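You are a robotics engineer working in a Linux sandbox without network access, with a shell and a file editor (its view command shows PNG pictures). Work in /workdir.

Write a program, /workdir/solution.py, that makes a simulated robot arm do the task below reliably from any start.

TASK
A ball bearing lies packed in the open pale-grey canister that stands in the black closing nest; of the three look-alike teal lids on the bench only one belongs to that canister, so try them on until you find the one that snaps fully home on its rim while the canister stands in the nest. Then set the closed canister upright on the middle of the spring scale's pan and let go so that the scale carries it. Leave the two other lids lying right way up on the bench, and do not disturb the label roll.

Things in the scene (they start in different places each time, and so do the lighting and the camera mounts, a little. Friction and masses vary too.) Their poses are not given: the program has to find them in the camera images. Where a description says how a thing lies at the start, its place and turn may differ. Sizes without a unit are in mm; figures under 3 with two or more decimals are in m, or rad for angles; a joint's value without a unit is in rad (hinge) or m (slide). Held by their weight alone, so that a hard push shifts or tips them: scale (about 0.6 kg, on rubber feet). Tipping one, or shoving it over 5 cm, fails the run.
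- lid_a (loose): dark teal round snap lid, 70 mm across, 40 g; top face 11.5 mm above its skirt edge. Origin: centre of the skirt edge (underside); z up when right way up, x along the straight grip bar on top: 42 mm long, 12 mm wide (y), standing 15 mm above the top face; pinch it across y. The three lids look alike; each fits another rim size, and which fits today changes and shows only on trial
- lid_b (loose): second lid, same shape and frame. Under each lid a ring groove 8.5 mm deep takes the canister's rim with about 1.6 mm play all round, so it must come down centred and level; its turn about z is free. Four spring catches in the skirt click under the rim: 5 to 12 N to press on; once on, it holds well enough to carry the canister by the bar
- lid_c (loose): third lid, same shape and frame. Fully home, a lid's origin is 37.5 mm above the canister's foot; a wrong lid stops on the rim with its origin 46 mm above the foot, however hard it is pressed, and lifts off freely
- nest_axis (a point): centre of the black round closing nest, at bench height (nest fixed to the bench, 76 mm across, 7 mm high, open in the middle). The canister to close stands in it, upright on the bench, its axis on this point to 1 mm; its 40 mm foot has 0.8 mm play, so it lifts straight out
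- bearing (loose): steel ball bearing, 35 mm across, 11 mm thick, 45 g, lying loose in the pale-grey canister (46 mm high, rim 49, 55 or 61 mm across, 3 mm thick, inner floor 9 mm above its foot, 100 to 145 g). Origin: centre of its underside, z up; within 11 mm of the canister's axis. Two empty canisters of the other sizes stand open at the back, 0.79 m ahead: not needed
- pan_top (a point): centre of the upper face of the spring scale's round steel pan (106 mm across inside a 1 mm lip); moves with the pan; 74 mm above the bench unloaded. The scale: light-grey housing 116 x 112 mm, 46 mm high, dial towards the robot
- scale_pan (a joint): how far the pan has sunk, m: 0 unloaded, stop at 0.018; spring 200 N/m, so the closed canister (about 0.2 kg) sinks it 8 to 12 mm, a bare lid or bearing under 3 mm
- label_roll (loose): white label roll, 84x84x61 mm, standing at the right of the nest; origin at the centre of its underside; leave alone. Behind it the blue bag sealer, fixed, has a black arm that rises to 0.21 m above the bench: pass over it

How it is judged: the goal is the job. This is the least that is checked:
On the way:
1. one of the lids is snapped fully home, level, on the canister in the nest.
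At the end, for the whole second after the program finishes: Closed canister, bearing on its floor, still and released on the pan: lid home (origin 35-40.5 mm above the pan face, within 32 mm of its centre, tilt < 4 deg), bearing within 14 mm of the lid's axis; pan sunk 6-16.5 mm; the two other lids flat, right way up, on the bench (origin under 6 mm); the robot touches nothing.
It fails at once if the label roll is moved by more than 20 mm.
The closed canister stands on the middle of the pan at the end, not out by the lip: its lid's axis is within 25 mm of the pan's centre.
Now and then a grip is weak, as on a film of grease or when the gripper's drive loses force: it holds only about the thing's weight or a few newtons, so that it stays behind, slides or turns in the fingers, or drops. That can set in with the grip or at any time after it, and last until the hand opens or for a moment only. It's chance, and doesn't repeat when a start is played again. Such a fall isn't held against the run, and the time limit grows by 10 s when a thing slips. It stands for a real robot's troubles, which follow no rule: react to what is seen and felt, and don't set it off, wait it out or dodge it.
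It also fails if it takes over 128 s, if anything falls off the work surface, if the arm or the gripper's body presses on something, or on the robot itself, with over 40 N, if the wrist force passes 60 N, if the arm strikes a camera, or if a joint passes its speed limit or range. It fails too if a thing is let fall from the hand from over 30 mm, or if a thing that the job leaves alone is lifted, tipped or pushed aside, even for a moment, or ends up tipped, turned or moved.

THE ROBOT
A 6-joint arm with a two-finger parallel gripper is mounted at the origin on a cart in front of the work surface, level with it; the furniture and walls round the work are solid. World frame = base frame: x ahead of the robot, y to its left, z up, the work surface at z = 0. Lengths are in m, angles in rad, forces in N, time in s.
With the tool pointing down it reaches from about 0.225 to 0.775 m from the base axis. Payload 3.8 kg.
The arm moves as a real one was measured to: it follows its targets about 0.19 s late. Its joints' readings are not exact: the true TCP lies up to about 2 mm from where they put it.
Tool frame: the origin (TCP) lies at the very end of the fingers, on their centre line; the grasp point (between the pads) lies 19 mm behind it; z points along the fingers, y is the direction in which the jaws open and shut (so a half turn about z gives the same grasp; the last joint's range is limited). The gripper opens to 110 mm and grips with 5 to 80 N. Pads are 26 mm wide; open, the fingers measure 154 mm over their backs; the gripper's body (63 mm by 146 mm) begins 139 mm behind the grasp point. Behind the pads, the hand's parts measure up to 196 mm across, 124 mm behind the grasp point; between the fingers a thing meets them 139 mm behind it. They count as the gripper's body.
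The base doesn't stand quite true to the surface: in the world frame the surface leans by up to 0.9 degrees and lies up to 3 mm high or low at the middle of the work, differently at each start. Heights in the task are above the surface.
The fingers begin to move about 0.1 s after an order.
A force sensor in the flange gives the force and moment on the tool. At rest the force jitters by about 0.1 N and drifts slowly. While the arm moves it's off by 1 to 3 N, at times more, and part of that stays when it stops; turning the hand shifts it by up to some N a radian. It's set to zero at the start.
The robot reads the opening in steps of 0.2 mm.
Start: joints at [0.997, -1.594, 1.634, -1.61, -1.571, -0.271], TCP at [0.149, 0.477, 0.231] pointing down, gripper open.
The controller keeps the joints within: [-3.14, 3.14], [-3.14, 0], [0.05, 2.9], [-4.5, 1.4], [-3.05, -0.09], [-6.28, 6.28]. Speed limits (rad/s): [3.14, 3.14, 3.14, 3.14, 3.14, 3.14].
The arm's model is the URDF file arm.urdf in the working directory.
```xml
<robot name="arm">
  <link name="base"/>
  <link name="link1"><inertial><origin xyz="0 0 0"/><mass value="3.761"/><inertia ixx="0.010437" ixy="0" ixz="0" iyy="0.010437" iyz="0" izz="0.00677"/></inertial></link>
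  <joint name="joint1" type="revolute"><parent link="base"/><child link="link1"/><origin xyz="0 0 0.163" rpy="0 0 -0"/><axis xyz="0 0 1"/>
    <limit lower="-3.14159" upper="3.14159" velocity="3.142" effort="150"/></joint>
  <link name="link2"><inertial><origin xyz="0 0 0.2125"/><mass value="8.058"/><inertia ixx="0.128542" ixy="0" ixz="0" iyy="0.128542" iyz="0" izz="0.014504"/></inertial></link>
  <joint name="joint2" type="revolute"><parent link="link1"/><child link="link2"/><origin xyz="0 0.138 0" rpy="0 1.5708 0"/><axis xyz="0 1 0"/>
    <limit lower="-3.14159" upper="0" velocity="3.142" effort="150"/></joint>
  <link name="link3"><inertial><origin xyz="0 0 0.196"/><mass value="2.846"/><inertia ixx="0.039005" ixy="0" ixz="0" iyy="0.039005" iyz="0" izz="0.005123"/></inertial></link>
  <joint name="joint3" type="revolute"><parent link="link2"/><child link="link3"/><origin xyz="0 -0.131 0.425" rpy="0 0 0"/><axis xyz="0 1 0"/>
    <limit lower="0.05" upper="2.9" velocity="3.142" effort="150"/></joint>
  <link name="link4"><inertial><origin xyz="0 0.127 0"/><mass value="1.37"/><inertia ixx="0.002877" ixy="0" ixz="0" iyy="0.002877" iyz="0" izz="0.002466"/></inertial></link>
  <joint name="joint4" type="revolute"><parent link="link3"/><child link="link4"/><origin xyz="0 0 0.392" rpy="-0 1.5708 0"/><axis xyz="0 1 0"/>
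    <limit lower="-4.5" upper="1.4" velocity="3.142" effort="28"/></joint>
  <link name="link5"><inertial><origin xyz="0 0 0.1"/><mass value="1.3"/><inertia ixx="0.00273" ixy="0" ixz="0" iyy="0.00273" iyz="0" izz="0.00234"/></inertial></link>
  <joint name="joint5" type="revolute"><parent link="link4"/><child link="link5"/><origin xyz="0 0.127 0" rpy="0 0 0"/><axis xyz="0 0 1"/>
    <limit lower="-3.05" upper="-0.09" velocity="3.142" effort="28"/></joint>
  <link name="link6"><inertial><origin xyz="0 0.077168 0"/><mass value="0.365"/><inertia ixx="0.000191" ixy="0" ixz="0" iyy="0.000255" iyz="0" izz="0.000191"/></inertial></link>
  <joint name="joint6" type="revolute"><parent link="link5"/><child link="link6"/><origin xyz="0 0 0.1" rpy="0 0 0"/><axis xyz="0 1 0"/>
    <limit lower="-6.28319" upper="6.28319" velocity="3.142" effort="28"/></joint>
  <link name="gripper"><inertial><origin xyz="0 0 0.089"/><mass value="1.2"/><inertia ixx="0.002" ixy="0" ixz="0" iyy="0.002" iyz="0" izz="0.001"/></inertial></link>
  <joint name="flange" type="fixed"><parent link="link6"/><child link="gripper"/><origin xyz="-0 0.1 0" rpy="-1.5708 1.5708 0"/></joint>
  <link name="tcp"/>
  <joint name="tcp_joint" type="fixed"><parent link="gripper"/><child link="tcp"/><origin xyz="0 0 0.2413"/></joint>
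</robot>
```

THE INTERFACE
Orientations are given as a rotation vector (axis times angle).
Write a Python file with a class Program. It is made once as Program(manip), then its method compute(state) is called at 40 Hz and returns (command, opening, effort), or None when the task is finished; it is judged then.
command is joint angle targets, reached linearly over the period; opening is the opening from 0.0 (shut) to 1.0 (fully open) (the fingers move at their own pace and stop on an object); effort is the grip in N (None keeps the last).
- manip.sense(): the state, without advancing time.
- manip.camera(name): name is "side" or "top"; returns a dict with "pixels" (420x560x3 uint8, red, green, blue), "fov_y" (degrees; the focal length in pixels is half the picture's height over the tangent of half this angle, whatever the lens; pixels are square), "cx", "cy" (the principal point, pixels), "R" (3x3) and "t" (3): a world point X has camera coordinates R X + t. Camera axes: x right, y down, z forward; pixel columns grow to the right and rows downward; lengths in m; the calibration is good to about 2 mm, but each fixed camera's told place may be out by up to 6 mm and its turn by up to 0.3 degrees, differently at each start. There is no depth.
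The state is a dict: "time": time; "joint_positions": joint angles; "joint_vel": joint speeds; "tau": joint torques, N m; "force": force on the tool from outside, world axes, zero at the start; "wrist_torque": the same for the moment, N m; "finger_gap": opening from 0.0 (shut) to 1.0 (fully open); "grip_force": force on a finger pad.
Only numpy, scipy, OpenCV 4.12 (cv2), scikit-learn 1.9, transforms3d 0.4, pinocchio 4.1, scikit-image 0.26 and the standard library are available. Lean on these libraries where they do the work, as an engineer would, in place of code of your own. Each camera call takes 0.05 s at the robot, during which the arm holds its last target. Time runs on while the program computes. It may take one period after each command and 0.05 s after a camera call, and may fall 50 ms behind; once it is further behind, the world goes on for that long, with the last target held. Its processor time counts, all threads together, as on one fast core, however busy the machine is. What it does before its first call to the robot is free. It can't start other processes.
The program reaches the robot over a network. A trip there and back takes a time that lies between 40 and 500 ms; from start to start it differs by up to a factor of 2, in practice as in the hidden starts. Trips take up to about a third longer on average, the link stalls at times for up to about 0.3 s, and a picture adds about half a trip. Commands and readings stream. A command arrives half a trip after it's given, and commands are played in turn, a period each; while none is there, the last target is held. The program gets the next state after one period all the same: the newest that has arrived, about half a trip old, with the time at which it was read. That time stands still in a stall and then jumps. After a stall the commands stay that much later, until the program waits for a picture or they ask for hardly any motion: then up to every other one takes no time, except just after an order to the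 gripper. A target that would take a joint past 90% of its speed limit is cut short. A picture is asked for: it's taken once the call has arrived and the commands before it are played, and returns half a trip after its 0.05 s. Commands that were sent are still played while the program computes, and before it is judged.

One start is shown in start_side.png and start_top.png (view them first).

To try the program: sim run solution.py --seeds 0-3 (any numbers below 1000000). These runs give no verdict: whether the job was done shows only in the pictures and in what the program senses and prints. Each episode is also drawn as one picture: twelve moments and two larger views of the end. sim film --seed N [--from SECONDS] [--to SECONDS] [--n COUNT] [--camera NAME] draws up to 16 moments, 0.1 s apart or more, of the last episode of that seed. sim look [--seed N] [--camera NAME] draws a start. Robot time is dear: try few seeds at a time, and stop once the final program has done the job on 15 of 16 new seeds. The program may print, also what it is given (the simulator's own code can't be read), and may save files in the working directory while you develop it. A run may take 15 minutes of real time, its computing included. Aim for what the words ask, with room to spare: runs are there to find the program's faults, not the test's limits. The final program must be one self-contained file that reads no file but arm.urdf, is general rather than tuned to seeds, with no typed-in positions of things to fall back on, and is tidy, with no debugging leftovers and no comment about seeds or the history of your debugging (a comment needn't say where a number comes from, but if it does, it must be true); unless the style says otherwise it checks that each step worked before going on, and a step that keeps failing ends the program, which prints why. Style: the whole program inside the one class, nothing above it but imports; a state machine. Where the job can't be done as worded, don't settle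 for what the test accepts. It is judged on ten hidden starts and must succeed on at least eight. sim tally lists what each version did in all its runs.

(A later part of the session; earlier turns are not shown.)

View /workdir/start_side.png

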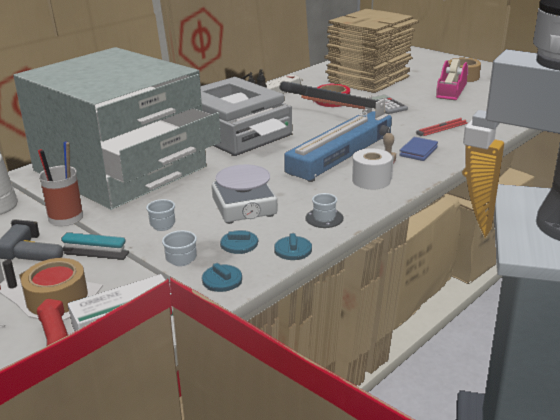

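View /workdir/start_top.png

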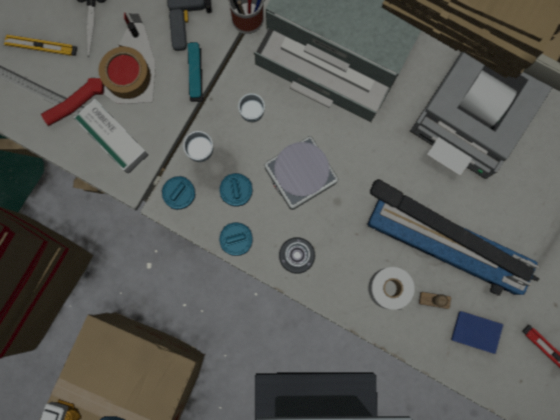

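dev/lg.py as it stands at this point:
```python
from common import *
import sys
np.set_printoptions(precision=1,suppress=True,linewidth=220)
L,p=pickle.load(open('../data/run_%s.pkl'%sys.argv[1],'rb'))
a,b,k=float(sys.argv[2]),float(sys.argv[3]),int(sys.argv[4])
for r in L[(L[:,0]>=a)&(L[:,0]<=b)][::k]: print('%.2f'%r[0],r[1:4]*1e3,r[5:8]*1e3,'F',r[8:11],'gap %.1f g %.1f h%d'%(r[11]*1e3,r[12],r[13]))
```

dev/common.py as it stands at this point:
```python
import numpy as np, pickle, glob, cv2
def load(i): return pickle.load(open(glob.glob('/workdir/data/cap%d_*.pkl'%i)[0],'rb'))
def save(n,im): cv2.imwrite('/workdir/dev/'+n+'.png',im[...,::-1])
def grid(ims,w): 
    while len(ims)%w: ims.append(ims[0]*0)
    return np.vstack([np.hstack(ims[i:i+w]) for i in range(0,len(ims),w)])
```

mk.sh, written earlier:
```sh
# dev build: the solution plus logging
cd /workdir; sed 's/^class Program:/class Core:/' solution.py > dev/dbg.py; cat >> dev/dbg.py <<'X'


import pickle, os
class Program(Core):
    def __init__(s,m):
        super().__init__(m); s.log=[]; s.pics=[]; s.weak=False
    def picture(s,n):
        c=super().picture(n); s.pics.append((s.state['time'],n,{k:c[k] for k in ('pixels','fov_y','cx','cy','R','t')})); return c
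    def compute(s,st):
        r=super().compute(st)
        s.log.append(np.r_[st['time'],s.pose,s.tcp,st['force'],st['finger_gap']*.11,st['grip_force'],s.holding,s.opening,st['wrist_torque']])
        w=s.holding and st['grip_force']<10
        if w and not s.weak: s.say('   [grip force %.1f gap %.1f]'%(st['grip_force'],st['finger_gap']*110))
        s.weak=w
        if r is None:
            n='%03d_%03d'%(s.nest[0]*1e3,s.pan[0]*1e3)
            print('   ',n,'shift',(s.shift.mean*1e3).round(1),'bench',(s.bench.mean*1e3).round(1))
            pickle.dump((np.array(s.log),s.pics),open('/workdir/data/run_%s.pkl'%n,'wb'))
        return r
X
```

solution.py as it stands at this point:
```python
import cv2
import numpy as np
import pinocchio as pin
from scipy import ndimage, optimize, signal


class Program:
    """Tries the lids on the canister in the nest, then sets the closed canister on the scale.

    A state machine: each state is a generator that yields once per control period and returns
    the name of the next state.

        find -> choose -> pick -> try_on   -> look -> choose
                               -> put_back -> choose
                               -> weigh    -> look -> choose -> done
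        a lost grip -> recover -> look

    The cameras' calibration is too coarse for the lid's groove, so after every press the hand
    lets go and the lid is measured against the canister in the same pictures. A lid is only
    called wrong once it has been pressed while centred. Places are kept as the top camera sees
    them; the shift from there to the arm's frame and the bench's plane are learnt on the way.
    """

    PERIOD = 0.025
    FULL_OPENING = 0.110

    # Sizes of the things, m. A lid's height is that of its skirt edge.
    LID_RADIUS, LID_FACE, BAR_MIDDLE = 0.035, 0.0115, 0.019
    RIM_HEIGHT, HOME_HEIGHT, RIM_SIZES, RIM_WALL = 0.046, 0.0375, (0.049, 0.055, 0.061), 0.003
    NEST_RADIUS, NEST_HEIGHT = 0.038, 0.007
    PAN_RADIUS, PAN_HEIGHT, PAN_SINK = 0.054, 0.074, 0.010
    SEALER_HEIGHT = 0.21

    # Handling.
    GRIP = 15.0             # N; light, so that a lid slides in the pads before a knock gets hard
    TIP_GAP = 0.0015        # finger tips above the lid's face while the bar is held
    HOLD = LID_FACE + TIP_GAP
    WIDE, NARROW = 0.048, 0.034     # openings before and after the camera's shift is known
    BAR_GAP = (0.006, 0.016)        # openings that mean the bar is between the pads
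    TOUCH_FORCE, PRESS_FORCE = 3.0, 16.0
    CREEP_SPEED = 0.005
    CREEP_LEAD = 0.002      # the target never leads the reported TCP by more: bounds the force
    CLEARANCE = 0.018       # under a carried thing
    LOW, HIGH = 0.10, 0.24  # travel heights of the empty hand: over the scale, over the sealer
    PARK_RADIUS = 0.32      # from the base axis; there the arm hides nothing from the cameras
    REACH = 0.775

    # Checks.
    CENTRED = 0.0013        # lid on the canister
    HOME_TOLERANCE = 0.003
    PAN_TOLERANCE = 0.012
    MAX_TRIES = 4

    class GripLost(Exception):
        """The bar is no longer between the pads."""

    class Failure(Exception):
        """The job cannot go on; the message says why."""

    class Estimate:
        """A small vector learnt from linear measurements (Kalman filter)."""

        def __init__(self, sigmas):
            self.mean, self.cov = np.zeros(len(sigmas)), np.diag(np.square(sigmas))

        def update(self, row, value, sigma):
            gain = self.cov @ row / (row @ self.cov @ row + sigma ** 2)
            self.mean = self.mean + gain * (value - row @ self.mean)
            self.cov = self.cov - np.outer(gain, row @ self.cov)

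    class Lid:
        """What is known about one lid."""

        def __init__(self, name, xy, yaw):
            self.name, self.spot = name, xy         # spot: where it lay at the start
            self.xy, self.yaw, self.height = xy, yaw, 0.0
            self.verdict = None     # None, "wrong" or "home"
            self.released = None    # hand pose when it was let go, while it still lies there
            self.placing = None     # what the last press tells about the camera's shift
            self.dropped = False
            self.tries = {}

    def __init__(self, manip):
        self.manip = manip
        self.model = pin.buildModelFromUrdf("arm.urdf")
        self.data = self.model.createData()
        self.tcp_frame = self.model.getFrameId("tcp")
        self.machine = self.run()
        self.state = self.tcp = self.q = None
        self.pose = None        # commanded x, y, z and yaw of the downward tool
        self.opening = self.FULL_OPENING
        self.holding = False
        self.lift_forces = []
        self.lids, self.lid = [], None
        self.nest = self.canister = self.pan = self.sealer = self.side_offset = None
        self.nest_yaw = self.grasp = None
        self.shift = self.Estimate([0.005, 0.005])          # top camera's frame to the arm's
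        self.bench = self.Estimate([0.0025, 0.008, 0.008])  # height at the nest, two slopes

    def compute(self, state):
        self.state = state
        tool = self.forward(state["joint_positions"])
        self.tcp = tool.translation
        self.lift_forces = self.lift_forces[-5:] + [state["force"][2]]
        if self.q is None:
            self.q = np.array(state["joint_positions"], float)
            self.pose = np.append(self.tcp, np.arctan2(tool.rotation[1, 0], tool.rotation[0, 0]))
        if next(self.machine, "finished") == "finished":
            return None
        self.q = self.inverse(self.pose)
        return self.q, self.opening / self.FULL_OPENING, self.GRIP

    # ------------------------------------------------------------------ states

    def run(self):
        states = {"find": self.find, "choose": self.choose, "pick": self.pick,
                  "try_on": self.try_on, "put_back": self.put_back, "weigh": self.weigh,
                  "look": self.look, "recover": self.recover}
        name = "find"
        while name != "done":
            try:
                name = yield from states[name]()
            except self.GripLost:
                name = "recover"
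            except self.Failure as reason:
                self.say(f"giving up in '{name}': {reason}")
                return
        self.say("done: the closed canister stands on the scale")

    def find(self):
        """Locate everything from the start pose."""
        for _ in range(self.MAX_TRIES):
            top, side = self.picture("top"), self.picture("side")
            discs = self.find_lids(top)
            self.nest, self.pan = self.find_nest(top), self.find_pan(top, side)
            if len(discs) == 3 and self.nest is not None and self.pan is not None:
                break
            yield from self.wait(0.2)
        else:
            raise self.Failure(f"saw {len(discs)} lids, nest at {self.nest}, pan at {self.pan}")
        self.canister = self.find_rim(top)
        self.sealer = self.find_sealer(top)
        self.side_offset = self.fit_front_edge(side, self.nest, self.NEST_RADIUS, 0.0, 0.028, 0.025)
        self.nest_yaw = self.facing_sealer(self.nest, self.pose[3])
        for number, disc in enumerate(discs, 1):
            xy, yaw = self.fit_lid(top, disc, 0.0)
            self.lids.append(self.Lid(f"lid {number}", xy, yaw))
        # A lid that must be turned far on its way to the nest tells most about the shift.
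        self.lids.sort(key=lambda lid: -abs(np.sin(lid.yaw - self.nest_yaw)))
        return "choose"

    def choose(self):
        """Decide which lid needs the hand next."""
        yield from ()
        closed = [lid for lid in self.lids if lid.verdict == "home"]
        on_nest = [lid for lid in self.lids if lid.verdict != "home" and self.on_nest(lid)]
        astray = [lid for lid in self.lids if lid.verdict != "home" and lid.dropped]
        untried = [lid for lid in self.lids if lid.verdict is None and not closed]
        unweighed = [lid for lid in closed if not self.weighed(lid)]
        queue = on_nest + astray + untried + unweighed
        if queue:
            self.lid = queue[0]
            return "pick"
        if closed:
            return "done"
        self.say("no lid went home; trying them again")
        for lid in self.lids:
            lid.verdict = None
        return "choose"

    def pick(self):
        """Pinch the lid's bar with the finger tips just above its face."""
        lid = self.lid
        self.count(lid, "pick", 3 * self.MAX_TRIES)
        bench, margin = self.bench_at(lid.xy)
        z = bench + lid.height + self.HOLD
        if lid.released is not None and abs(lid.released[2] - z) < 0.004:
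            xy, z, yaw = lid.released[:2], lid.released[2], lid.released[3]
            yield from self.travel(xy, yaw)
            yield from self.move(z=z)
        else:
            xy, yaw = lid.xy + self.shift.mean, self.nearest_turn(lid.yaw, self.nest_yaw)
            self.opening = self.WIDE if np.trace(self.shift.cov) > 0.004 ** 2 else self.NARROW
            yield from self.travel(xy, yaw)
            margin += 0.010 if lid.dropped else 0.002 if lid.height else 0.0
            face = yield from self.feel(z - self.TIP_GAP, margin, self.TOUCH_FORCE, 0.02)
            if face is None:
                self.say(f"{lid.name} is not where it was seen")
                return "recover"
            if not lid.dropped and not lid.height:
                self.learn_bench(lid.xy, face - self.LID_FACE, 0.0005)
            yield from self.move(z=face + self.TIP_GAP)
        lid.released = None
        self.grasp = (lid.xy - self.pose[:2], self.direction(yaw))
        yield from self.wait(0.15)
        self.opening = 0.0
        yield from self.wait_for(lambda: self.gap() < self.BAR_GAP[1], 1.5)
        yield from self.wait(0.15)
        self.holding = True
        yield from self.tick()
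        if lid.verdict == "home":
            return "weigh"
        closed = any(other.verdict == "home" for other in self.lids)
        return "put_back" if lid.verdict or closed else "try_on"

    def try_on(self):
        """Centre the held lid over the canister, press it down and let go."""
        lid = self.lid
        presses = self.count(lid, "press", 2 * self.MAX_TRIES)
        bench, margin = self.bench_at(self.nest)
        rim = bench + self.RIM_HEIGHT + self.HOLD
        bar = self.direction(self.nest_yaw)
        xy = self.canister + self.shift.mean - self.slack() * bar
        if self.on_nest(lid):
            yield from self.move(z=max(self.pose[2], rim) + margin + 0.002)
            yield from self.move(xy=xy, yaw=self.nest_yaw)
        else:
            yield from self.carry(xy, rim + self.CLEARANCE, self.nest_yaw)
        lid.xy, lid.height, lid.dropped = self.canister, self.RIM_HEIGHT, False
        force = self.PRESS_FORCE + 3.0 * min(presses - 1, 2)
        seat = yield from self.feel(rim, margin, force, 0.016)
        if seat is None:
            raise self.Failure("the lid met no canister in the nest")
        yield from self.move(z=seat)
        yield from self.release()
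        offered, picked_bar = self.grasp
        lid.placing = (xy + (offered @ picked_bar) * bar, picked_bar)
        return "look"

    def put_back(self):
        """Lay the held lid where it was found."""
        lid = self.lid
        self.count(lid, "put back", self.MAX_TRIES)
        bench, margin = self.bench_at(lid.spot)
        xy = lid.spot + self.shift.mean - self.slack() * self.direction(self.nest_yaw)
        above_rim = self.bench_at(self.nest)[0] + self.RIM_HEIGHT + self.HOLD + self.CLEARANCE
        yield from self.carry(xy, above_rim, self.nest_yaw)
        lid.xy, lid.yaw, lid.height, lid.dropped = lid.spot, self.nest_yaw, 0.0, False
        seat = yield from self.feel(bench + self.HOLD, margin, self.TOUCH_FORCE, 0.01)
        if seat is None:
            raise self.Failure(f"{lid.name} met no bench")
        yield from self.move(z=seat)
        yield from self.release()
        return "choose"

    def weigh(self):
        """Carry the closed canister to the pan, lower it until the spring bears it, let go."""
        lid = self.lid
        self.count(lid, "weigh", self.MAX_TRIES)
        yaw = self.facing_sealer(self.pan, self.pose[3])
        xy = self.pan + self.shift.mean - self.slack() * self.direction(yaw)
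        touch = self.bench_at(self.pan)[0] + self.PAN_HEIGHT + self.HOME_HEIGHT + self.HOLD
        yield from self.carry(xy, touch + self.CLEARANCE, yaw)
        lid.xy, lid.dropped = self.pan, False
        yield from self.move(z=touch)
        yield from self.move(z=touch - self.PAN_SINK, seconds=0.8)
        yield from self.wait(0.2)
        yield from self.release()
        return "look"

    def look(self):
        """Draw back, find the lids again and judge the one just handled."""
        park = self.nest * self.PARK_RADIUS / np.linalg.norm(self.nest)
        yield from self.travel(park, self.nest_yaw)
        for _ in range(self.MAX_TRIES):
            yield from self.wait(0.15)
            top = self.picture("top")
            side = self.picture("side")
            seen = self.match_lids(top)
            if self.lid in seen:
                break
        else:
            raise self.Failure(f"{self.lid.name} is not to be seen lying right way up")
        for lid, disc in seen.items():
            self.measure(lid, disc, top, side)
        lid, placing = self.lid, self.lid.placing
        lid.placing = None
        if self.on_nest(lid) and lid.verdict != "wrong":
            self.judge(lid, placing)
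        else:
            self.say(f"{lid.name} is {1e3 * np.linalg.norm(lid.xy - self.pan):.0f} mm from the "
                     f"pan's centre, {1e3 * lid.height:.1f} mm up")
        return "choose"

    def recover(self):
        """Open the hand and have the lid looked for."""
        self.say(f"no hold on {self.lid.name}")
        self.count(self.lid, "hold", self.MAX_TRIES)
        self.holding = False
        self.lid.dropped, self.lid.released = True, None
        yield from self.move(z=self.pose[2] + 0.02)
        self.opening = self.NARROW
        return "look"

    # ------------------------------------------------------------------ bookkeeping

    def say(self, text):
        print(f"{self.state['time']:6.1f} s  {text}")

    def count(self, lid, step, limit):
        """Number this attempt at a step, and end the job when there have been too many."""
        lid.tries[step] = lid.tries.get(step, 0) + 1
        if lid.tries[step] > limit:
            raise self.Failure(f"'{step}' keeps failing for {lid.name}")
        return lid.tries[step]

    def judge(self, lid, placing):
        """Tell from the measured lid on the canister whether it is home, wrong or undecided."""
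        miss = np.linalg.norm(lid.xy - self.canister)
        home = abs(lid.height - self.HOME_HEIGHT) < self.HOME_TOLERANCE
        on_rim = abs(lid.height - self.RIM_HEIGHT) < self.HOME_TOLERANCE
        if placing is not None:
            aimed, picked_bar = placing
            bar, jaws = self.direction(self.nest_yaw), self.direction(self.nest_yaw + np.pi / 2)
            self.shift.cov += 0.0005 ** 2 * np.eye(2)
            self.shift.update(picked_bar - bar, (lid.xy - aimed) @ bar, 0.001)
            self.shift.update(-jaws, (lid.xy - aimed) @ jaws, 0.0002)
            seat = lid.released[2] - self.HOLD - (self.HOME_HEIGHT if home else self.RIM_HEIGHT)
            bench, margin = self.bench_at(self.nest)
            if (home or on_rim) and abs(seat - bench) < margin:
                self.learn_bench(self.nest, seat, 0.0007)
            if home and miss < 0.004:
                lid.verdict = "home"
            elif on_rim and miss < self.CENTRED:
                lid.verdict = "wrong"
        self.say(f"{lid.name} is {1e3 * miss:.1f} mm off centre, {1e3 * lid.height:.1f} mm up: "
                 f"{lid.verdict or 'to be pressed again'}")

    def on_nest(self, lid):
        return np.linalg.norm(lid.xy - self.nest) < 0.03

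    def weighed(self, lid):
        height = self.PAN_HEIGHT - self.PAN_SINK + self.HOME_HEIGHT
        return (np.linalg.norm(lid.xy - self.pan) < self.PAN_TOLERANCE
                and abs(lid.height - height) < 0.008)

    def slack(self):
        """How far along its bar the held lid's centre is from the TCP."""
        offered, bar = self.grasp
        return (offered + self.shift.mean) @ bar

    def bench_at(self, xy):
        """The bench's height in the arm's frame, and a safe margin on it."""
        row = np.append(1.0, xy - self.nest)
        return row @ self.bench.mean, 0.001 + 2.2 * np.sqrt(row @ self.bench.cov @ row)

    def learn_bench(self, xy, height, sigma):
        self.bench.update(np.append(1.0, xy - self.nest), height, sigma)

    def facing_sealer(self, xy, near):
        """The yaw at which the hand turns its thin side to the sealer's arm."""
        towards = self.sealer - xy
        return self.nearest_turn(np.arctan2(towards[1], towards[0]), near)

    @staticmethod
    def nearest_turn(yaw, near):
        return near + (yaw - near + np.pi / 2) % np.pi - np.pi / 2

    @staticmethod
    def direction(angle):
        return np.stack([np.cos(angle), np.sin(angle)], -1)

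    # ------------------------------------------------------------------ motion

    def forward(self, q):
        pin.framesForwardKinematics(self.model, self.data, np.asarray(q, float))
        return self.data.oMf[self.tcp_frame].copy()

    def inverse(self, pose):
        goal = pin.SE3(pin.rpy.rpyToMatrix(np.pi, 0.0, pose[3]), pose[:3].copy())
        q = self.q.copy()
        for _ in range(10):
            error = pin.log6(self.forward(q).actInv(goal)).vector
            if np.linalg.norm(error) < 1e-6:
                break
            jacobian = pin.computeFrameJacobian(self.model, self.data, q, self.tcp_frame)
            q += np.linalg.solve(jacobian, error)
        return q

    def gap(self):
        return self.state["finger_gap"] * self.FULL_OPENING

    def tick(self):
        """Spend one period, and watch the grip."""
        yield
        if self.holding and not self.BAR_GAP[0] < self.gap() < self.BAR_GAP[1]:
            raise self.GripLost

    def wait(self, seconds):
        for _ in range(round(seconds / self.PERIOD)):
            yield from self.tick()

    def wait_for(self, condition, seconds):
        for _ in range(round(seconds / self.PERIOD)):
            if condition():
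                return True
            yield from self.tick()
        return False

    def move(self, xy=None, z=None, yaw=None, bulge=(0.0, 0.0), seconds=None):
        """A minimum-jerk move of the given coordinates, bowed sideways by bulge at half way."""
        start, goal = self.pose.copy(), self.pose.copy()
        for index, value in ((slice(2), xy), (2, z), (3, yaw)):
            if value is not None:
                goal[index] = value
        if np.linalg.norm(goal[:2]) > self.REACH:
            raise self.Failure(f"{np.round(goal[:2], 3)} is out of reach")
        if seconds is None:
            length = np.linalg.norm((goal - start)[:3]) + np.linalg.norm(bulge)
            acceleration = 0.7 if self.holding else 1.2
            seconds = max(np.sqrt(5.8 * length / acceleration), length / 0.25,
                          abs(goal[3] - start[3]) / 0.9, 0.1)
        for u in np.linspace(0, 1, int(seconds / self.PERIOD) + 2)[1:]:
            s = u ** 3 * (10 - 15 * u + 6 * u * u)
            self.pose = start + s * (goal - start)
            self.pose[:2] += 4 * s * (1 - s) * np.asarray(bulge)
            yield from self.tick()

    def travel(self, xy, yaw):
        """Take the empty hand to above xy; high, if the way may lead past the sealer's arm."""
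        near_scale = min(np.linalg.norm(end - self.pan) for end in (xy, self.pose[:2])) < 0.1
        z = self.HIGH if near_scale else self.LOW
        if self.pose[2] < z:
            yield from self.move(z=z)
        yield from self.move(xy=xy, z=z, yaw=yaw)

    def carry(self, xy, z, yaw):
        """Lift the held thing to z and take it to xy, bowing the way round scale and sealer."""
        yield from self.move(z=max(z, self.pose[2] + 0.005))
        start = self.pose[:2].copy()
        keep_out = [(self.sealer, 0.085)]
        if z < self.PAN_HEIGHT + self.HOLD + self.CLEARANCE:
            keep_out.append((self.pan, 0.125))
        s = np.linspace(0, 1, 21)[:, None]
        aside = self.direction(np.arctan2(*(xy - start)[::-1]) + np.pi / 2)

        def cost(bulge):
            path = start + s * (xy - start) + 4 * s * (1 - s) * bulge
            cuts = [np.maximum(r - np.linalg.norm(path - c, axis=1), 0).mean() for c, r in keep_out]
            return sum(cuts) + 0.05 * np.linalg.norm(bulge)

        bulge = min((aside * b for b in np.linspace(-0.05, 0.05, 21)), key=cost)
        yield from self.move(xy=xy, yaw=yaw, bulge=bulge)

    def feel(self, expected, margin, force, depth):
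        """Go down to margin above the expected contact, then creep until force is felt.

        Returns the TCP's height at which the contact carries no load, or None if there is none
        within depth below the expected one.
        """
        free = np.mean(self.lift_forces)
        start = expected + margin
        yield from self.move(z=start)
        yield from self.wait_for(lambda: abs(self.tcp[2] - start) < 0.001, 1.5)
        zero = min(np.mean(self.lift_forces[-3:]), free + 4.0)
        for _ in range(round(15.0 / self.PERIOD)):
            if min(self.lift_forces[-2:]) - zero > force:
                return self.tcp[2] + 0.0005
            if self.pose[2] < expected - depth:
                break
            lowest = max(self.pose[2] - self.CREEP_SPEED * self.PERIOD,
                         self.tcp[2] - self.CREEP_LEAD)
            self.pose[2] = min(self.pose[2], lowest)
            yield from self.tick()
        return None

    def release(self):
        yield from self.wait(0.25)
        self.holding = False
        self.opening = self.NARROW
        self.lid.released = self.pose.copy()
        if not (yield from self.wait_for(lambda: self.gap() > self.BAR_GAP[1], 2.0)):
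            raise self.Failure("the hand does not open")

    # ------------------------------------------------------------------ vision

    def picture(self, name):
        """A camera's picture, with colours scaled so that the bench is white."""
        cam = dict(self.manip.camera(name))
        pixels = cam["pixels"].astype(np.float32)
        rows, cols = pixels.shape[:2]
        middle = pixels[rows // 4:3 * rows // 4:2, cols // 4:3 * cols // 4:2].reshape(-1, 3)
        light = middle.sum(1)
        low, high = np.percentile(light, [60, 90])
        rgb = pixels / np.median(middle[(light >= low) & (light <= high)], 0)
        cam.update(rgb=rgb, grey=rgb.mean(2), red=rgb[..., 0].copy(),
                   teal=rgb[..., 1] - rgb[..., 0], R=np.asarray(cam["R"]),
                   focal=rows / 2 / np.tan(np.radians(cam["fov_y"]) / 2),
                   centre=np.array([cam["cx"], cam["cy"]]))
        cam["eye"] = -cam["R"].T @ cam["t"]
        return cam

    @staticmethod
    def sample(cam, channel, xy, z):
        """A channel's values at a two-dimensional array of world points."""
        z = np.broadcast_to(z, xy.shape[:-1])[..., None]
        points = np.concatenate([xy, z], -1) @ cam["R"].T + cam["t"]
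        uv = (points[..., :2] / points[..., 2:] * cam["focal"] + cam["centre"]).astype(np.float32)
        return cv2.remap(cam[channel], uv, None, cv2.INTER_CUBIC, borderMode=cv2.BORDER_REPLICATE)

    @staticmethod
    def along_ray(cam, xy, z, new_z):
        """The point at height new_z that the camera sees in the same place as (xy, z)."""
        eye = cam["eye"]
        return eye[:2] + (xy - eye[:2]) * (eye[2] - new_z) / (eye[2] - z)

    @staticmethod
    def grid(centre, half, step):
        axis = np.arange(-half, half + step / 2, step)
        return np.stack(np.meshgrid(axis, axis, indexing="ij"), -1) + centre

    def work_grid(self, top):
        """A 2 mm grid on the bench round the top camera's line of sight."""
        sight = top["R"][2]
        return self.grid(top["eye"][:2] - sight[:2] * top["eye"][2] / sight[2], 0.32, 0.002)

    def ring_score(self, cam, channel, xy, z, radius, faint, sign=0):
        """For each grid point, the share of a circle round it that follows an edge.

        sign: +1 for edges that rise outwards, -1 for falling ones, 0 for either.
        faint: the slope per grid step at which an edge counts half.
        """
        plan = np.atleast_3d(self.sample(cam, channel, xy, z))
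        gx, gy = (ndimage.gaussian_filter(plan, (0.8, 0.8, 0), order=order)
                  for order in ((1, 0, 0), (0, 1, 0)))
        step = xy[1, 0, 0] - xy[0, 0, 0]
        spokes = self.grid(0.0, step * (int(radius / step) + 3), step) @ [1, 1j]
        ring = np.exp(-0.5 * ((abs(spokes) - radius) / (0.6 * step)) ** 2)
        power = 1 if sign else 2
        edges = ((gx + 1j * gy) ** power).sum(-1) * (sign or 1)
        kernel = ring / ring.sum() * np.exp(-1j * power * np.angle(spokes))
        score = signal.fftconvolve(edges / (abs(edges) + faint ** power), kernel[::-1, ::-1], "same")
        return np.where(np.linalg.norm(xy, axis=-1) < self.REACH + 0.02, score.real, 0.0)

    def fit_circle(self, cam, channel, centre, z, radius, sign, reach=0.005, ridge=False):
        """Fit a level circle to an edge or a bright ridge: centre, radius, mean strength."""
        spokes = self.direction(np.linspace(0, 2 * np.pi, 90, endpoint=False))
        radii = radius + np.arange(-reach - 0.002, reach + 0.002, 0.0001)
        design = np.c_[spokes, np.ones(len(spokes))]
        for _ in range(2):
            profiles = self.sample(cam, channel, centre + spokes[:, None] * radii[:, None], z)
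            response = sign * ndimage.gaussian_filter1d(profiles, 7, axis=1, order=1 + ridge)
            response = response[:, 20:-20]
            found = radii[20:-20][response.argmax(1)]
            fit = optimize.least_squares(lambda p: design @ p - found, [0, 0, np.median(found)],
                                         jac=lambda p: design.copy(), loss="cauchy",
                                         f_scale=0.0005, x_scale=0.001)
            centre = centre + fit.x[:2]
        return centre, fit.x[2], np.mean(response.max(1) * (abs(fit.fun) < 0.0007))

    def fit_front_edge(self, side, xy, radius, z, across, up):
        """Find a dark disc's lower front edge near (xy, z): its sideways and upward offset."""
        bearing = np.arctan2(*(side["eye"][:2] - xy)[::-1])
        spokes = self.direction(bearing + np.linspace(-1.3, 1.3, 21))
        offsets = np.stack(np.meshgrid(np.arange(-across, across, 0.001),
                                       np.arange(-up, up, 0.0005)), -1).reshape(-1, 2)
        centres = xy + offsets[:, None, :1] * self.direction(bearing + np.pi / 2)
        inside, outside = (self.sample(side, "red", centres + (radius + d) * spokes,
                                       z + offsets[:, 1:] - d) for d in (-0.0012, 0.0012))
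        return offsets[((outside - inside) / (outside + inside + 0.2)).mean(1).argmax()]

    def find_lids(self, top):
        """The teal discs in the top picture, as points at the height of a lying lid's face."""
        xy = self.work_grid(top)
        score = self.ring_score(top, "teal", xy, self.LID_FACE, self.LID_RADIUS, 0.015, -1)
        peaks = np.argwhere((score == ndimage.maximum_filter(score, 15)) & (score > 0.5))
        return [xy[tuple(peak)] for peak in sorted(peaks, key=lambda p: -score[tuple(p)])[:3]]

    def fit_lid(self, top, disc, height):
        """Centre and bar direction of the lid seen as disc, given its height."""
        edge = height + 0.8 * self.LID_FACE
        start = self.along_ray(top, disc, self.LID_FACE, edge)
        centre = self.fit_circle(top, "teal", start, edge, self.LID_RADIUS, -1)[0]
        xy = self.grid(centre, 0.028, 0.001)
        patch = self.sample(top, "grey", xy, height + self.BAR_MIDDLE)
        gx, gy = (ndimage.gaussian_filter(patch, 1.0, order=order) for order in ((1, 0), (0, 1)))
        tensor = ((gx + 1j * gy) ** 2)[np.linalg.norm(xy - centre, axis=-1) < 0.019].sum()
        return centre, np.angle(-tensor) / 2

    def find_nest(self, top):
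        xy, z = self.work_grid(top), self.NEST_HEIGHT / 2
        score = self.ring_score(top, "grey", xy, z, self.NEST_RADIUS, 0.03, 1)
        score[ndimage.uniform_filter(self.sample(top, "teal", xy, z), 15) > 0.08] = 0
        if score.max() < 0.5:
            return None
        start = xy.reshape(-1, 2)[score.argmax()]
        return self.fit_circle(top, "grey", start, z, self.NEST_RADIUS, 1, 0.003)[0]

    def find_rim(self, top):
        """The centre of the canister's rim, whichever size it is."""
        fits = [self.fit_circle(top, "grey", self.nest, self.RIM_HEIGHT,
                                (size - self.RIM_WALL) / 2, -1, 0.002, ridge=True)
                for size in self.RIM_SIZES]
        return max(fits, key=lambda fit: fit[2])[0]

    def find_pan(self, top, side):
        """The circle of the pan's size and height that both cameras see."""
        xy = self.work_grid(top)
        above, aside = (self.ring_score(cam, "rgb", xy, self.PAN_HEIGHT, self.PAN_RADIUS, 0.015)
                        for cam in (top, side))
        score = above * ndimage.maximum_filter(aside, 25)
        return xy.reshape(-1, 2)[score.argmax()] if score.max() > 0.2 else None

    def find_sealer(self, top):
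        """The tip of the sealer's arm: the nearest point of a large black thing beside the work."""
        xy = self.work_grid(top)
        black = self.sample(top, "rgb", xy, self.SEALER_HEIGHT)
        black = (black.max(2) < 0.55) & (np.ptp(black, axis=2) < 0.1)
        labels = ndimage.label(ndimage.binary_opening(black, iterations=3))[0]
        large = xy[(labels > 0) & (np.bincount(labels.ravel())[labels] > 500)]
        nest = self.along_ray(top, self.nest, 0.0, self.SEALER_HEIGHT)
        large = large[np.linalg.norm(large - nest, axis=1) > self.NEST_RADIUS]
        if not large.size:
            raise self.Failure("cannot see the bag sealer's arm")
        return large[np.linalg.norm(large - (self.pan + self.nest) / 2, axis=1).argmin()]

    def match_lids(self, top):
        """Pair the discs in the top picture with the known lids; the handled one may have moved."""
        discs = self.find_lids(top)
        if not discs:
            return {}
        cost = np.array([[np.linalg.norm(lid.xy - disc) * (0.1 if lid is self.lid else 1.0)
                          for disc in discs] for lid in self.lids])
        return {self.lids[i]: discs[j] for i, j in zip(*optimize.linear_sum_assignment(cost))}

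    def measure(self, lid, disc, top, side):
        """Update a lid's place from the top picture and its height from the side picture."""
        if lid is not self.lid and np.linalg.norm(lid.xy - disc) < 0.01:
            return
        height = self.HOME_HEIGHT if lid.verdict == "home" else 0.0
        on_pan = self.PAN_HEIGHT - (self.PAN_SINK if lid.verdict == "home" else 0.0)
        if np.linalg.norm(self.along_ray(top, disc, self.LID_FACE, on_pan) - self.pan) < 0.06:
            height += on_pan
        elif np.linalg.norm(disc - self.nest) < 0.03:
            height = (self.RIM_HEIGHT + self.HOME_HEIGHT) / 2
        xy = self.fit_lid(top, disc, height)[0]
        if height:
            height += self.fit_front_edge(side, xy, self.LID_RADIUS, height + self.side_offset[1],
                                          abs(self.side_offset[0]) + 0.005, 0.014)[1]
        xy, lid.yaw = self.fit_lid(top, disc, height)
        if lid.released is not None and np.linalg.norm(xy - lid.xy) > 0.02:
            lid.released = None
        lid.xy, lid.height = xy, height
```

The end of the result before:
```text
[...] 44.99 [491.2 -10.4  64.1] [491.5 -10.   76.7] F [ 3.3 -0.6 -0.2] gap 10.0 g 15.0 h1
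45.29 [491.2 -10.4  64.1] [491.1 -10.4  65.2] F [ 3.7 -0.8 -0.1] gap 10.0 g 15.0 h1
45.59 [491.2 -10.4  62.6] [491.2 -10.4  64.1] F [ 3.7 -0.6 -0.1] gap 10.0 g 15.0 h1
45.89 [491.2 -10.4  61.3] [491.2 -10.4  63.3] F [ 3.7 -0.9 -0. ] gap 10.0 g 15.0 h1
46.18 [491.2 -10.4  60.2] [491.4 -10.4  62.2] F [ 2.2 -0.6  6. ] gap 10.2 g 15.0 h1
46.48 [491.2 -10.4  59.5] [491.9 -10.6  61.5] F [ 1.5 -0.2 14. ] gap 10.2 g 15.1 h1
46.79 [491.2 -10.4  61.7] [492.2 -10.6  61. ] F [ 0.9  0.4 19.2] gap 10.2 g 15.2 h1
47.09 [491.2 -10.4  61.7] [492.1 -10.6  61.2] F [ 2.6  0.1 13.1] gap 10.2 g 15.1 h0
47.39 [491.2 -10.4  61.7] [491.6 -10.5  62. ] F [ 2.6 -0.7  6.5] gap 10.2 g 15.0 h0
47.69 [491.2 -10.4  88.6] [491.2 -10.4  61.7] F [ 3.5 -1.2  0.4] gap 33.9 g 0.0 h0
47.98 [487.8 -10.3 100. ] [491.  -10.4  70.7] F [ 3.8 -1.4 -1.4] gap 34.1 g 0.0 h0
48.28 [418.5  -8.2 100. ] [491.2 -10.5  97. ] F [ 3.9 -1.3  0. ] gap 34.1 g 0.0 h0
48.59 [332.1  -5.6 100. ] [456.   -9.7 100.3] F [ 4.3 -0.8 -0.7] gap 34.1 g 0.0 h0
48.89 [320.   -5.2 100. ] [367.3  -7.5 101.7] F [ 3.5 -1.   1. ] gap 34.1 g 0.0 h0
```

```bash
cd /workdir/dev; python3 lg.py 490_666 52.5 55.2 6; python3 -c "
from common import *
L,p=pickle.load(open('../data/run_490_666.pkl','rb'))
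z=lambda im,s:cv2.resize(im,None,fx=s,fy=s,interpolation=cv2.INTER_CUBIC)
print([(round(t,1),n) for t,n,c in p])
save('a',grid([z(c['pixels'][175:235,295:350],7) for t,n,c in p if n=='side'],4))
"
```

View /workdir/dev/a.png

```text
52.52 [492.7 -11.3  63.1] [491.9 -10.8  65.3] F [ 3.6 -1.1 -0.5] gap 10.2 g 15.0 h1
52.67 [492.7 -11.3  62.8] [492.5 -11.2  64.6] F [ 3.7 -0.9 -0.6] gap 10.2 g 15.0 h1
52.82 [492.7 -11.3  62. ] [492.6 -11.2  63.6] F [ 3.8 -1.1 -0.5] gap 10.2 g 15.0 h1
52.97 [492.7 -11.3  61.3] [492.6 -11.2  63.1] F [ 3.7 -0.7  0.2] gap 10.2 g 15.0 h1
53.12 [492.7 -11.3  60.6] [492.6 -11.3  62.6] F [ 3.5 -0.8 -0.2] gap 10.2 g 15.0 h1
53.27 [492.7 -11.3  60. ] [492.7 -11.3  62. ] F [ 2.8 -0.5  2.5] gap 10.2 g 15.0 h1
53.41 [492.7 -11.3  59.6] [492.9 -11.3  61.6] F [ 2.  -0.3  7.3] gap 10.2 g 15.0 h1
53.57 [492.7 -11.3  59.1] [493.1 -11.3  61.1] F [ 2.  -0.1  9.6] gap 10.2 g 15.1 h1
53.71 [492.7 -11.3  58.8] [493.2 -11.4  60.8] F [ 0.8  0.3 13.8] gap 10.2 g 15.2 h1
53.86 [492.7 -11.3  58.6] [493.3 -11.4  60.6] F [ 0.4  0.8 16. ] gap 10.2 g 15.3 h1
54.02 [492.7 -11.3  58.2] [493.5 -11.5  60.2] F [ 0.8 -0.1 17.1] gap 10.2 g 15.5 h1
54.17 [492.7 -11.3  58.6] [493.6 -11.5  60.1] F [-0.3  0.2 19.7] gap 10.2 g 15.6 h1
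54.32 [492.7 -11.3  60.6] [493.7 -11.5  59.9] F [-0.9  0.7 23. ] gap 10.2 g 15.8 h1
54.46 [492.7 -11.3  60.6] [493.8 -11.6  59.8] F [-1.6  0.8 24.8] gap 10.2 g 15.9 h1
54.62 [492.7 -11.3  60.6] [493.4 -11.5  60.5] F [ 1.8 -0.5 10.5] gap 10.2 g 15.3 h0
54.76 [492.7 -11.3  60.6] [493.2 -11.4  60.9] F [ 3.5 -0.5  6.7] gap 10.2 g 15.1 h0
54.91 [492.7 -11.3  60.6] [493.1 -11.4  61. ] F [ 2.8 -0.4  0.3] gap 14.9 g 0.2 h0
55.07 [492.7 -11.3  68.9] [492.8 -11.2  60.7] F [ 3.8 -0.1  1.9] gap 33.2 g 0.8 h0
[(0.0, 'top'), (0.0, 'side'), (13.6, 'top'), (13.6, 'side'), (20.8, 'top'), (20.8, 'side'), (25.9, 'top'), (25.9, 'side'), (49.0, 'top'), (49.0, 'side'), (56.5, 'top'), (56.5, 'side'), (76.7, 'top'), (76.7, 'side'), (86.2, 'top'), (86.2, 'side')]
```

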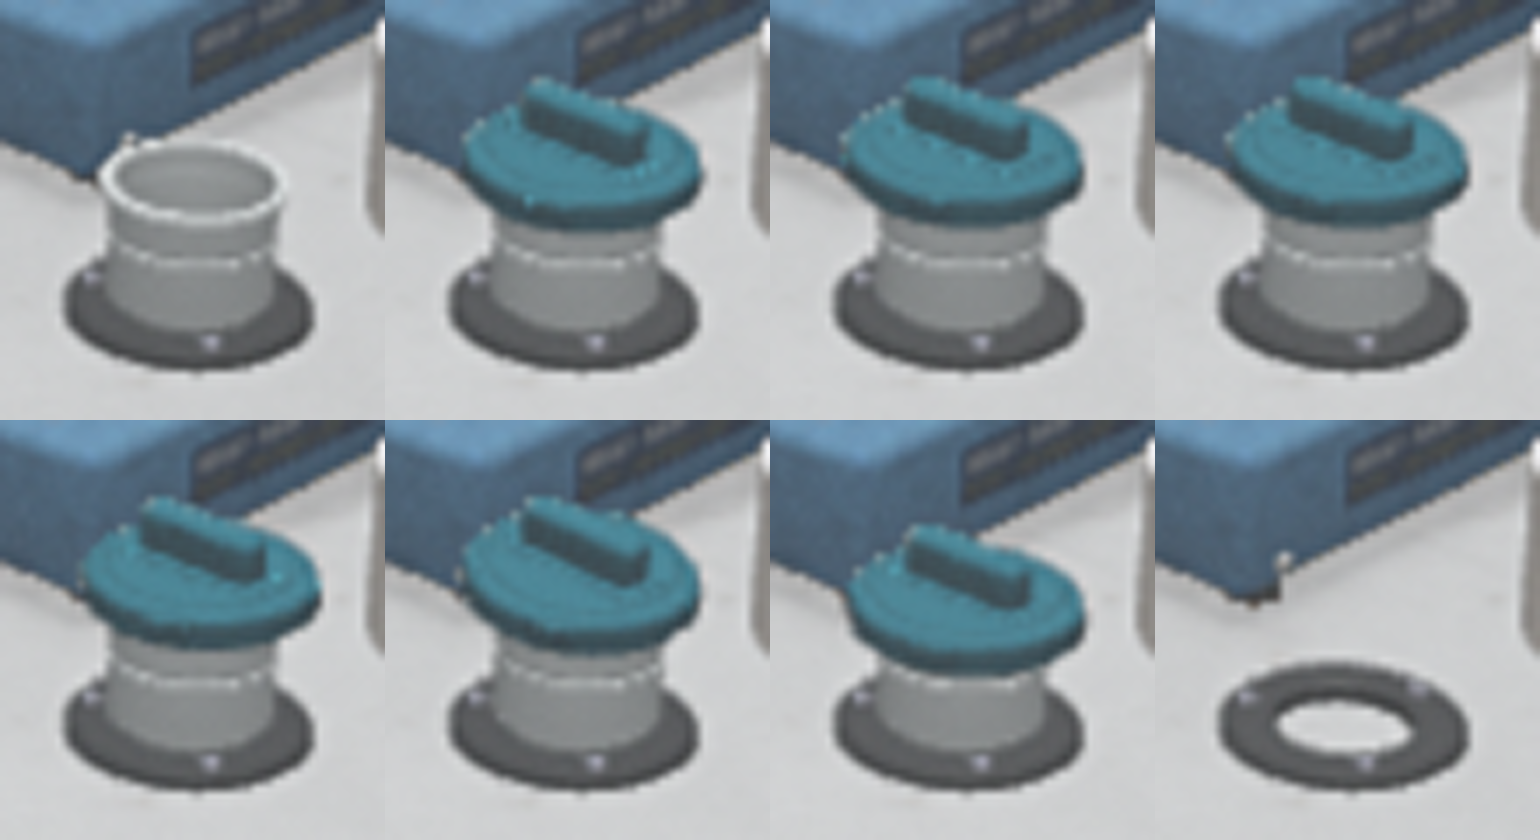

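```bash
cd /workdir; python3 - <<'E'
s=open('solution.py').read()
def rep(a,b):
    global s
    assert s.count(a)==1,a
    s=s.replace(a,b)
rep('''    TOUCH_FORCE, PRESS_FORCE = 3.0, 16.0
''','''    SLIDE_PER_GAP = 7.0     # the pads close by about 1 mm for every 7 mm the bar slides out
    TOUCH_FORCE, PRESS_FORCE = 3.0, 16.0
    STIFFNESS = 9000.0      # N/m, of the fingers on a lid
''')
rep("CENTRED = 0.0013 ","CENTRED = 0.0015 ")
rep("self.nest_yaw = self.grasp = None","self.nest_yaw = self.grasp = self.first_gap = None")
rep("margin += 0.010 if lid.dropped","margin += 0.020 if lid.dropped")
rep('''        yield from self.wait(0.15)
        self.opening = 0.0''','''        yield from self.wait(0.25)
        self.opening = 0.0''')
rep('''        self.holding = True
        yield from self.tick()''','''        self.holding, self.first_gap = True, self.gap()
        yield from self.tick()''')
rep('''        if self.on_nest(lid):
            yield from self.move(z=max(self.pose[2], rim) + margin + 0.002)
''','''        if self.on_nest(lid):
            yield from self.move(z=max(self.pose[2] + 0.004, rim + margin))
''')
rep('''        yield from self.move(z=touch)
        yield from self.move(z=touch - self.PAN_SINK, seconds=0.8)
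        yield from self.wait(0.2)
''','''        yield from self.wait(0.3)
        yield from self.move(z=touch + self.slide())
        yield from self.move(z=touch + self.slide() - self.PAN_SINK, seconds=0.8)
''')
rep('''        yield from self.move(z=self.pose[2] + 0.02)
        self.opening = self.NARROW
        return "look"''','''        self.opening = self.WIDE
        yield from self.wait(0.4)
        return "look"''')
rep('''on_rim = abs(lid.height - self.RIM_HEIGHT) < self.HOME_TOLERANCE''',
'''on_rim = abs(lid.height - self.RIM_HEIGHT) < self.RIM_TOLERANCE''')
rep('''    HOME_TOLERANCE = 0.003
''','''    HOME_TOLERANCE = 0.0025
    RIM_TOLERANCE = 0.0045  # a wrong lid can rock a little on the rim
''')
rep('''    def tick(self):''','''    def slide(self):
        """How far the held lid has slid down in the pads."""
        if not self.holding:
            return 0.0
        return np.clip(self.SLIDE_PER_GAP * (self.first_gap - self.gap()) - 0.001, 0.0, 0.012)

    def tick(self):''')
rep('''        yield from self.move(z=max(z, self.pose[2] + 0.005))
        start''','''        yield from self.lift(max(z, self.pose[2] + 0.005))
        start''')
rep('''    def carry(self''','''    def lift(self, z):
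        """Raise the held thing; if the grip is giving way, set it down again where it stood."""
        stood = self.pose[2]
        yield from self.move(z=z)
        yield from self.wait_for(lambda: self.tcp[2] > z - 0.003, 1.5)
        if self.state["grip_force"] < self.GRIP / 2 or self.slide() > 0.005:
            yield from self.feel(stood, 0.004, self.TOUCH_FORCE, 0.002)
            raise self.GripLost

    def carry(self''')
rep("start = expected + margin\n","start = expected + margin + self.slide()\n")
rep('''            if min(self.lift_forces[-2:]) - zero > force:
                return self.tcp[2] + 0.0005''','''            load = min(self.lift_forces[-2:]) - zero
            if load > force:
                return self.tcp[2] + load / self.STIFFNESS''')
rep('''        yield from self.wait(0.25)
        self.holding = False''','''        yield from self.wait(0.3)
        self.holding = False''')
rep('''            lid.released = None
        lid.xy, lid.height = xy, height''','''            lid.released = None
        if np.linalg.norm(xy - lid.xy) < 0.003 and abs(height - lid.height) < 0.003:
            lid.dropped = False
        lid.xy, lid.height = xy, height''')
rep('"""The bar is no longer between the pads."""','"""The bar is no longer held between the pads."""')
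s=s.replace("lift_forces","up_forces")
open('solution.py','w').write(s)
E
cat > dev/t5.py <<'E'
from common import *
import sys,os
sys.path.insert(0,'/workdir'); os.chdir('/workdir')
from solution import Program
from scipy import ndimage
class M:
    def camera(s,n): return s.c
def peaks(sc,n=4,w=15):
    p=sc[(sc==ndimage.maximum_filter(sc,w))]; return np.round(np.sort(p)[::-1][:n],2).tolist()
m=M();P=Program(m)
for f in sorted(glob.glob('data/run_*')):
    L,p=pickle.load(open(f,'rb')); o=[]
    for t,n,c in p[-4:]:
        if n=='top':
            m.c=c; top=P.picture(n); o.append(peaks(P.ring_score(top,'teal',P.work_grid(top),.0115,.035,.015,-1)))
    print(f,o)
E
cd dev; python3 t5.py
```

```text
data/run_473_639.pkl [[0.85, 0.85, 0.85, 0.34], [0.85, 0.85, 0.78, 0.34]]
data/run_490_666.pkl [[0.85, 0.84, 0.84, 0.32], [0.84, 0.84, 0.8, 0.31]]
data/run_496_699.pkl [[0.81, 0.81, 0.8, 0.32], [0.81, 0.8, 0.77, 0.32]]
data/run_503_668.pkl [[0.82, 0.82, 0.81, 0.34], [0.82, 0.8, 0.76, 0.34]]
data/run_530_694.pkl [[0.85, 0.85, 0.84, 0.34], [0.85, 0.84, 0.79, 0.32]]
data/run_536_669.pkl [[0.83, 0.81, 0.81, 0.33], [0.81, 0.81, 0.77, 0.34]]
data/run_539_686.pkl [[0.82, 0.81, 0.8, 0.33], [0.81, 0.8, 0.74, 0.32]]
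```

```bash
cd /workdir; bash dev/mk.sh; sed 's/^class Program(Core):/class Dbg(Core):/' dev/dbg.py > dev/drop.py; cat >> dev/drop.py <<'E'
class Program(Dbg):
    done=(); hold=0; plan=None
    def carry(s,xy,z,yaw):
        kind='can' if s.lid.verdict=='home' else 'lid'
        if kind not in s.done:
            s.done+=(kind,); k=int(s.nest[0]*1e3)
            f={'lid':{539:.5,536:.7,503:.3},'can':{539:.1,536:.9,503:.45}}[kind].get(k,.5)
            s.plan=(s.pose[:2].copy(),f*np.linalg.norm(xy-s.pose[:2]))
        yield from super().carry(xy,z,yaw)
    def compute(s,st):
        r=super().compute(st)
        if s.plan and np.linalg.norm(s.pose[:2]-s.plan[0])>s.plan[1]:
            s.plan=None; s.hold=6; s.say('INJECT')
        if r and s.hold:
            s.hold-=1; return r[0],.0145/.11,r[2]
        return r
E
sim run dev/drop.py --seeds 1-3
```

```text
seed 1: ran (49.16 s, 0.07 s of it while the program computed)
  peaks (forces smoothed over 0.04 s; joint_speed as a share of its limit): {'wrist_N': 23.88, 'joint_speed': 0.72}
  printed:
      10.4 s  INJECT
      10.8 s     [grip force 7.9 gap 10.7]
      11.0 s  no hold on lid 2
      13.0 s  lid 2 is 175 mm from the pan's centre, 0.0 mm up
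      34.5 s  lid 2 is 1.7 mm off centre, 37.3 mm up: home
      39.6 s  INJECT
      40.1 s     [grip force 8.8 gap 10.4]
      40.4 s  no hold on lid 2
      46.7 s  giving up in 'look': lid 2 is not to be seen lying right way up
        539_686 shift [ 2.9 -4.1] bench [ 0.8  0.2 -3.1]
seed 2: ran (81.47 s, 0.07 s of it while the program computed)
  peaks (forces smoothed over 0.04 s; joint_speed as a share of its limit): {'wrist_N': 26.21, 'joint_speed': 0.71}
  printed:
       8.7 s  INJECT
       9.0 s     [grip force 1.7 gap 11.8]
       9.2 s  no hold on lid 1
      11.2 s  lid 1 is 165 mm from the pan's centre, 0.0 mm up
      19.7 s     [grip force 3.3 gap 11.6]
      23.9 s  no hold on lid 1
      26.2 s  lid 1 is 164 mm from the pan's centre, 0.0 mm up
      42.3 s  lid 1 is 3.3 mm off centre, 45.8 mm up: to be pressed again
      51.9 s  lid 1 is 0.7 mm off centre, 37.8 mm up: home
      57.4 s  INJECT
      57.7 s     [grip force 2.6 gap 11.4]
      57.9 s  no hold on lid 1
      60.9 s  lid 1 is 16 mm from the pan's centre, 101.5 mm up
      79.4 s  lid 1 is 1 mm from the pan's centre, 101.5 mm up
      79.4 s  done: the closed canister stands on the scale
        536_669 shift [-2.2 -2.1] bench [ 2.  -1.4 -2.1]
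seed 3: ran (83.54 s)
  peaks (forces smoothed over 0.04 s; joint_speed as a share of its limit): {'wrist_N': 27.54, 'joint_speed': 0.68}
  printed:
       9.3 s     [grip force 5.1 gap 11.4]
      10.1 s  INJECT
      10.5 s     [grip force 0.1 gap 12.1]
      10.7 s  no hold on lid 2
      12.6 s  lid 2 is 251 mm from the pan's centre, 0.0 mm up
      20.6 s  no hold on lid 2
      23.0 s  lid 2 is 252 mm from the pan's centre, 0.0 mm up
      28.9 s  no hold on lid 2
      31.4 s  lid 2 is 260 mm from the pan's centre, 0.0 mm up
      47.8 s  lid 2 is 4.7 mm off centre, 45.8 mm up: to be pressed again
      57.6 s  lid 2 is 0.8 mm off centre, 37.8 mm up: home
      62.6 s  INJECT
      62.9 s     [grip force 1.4 gap 11.6]
      63.1 s  no hold on lid 2
      65.8 s  lid 2 is 129 mm from the pan's centre, 23.5 mm up
      81.3 s  giving up in 'look': lid 2 is not to be seen lying right way up
        503_668 shift [4.1 1.7] bench [ 2.9 -1.  -9.3]
seed 1 drawn, picture: /workdir/pics/film_24_1.png
seed 2 drawn, picture: /workdir/pics/film_24_2.png
seed 3 drawn, picture: /workdir/pics/film_24_3.png
3 run
```

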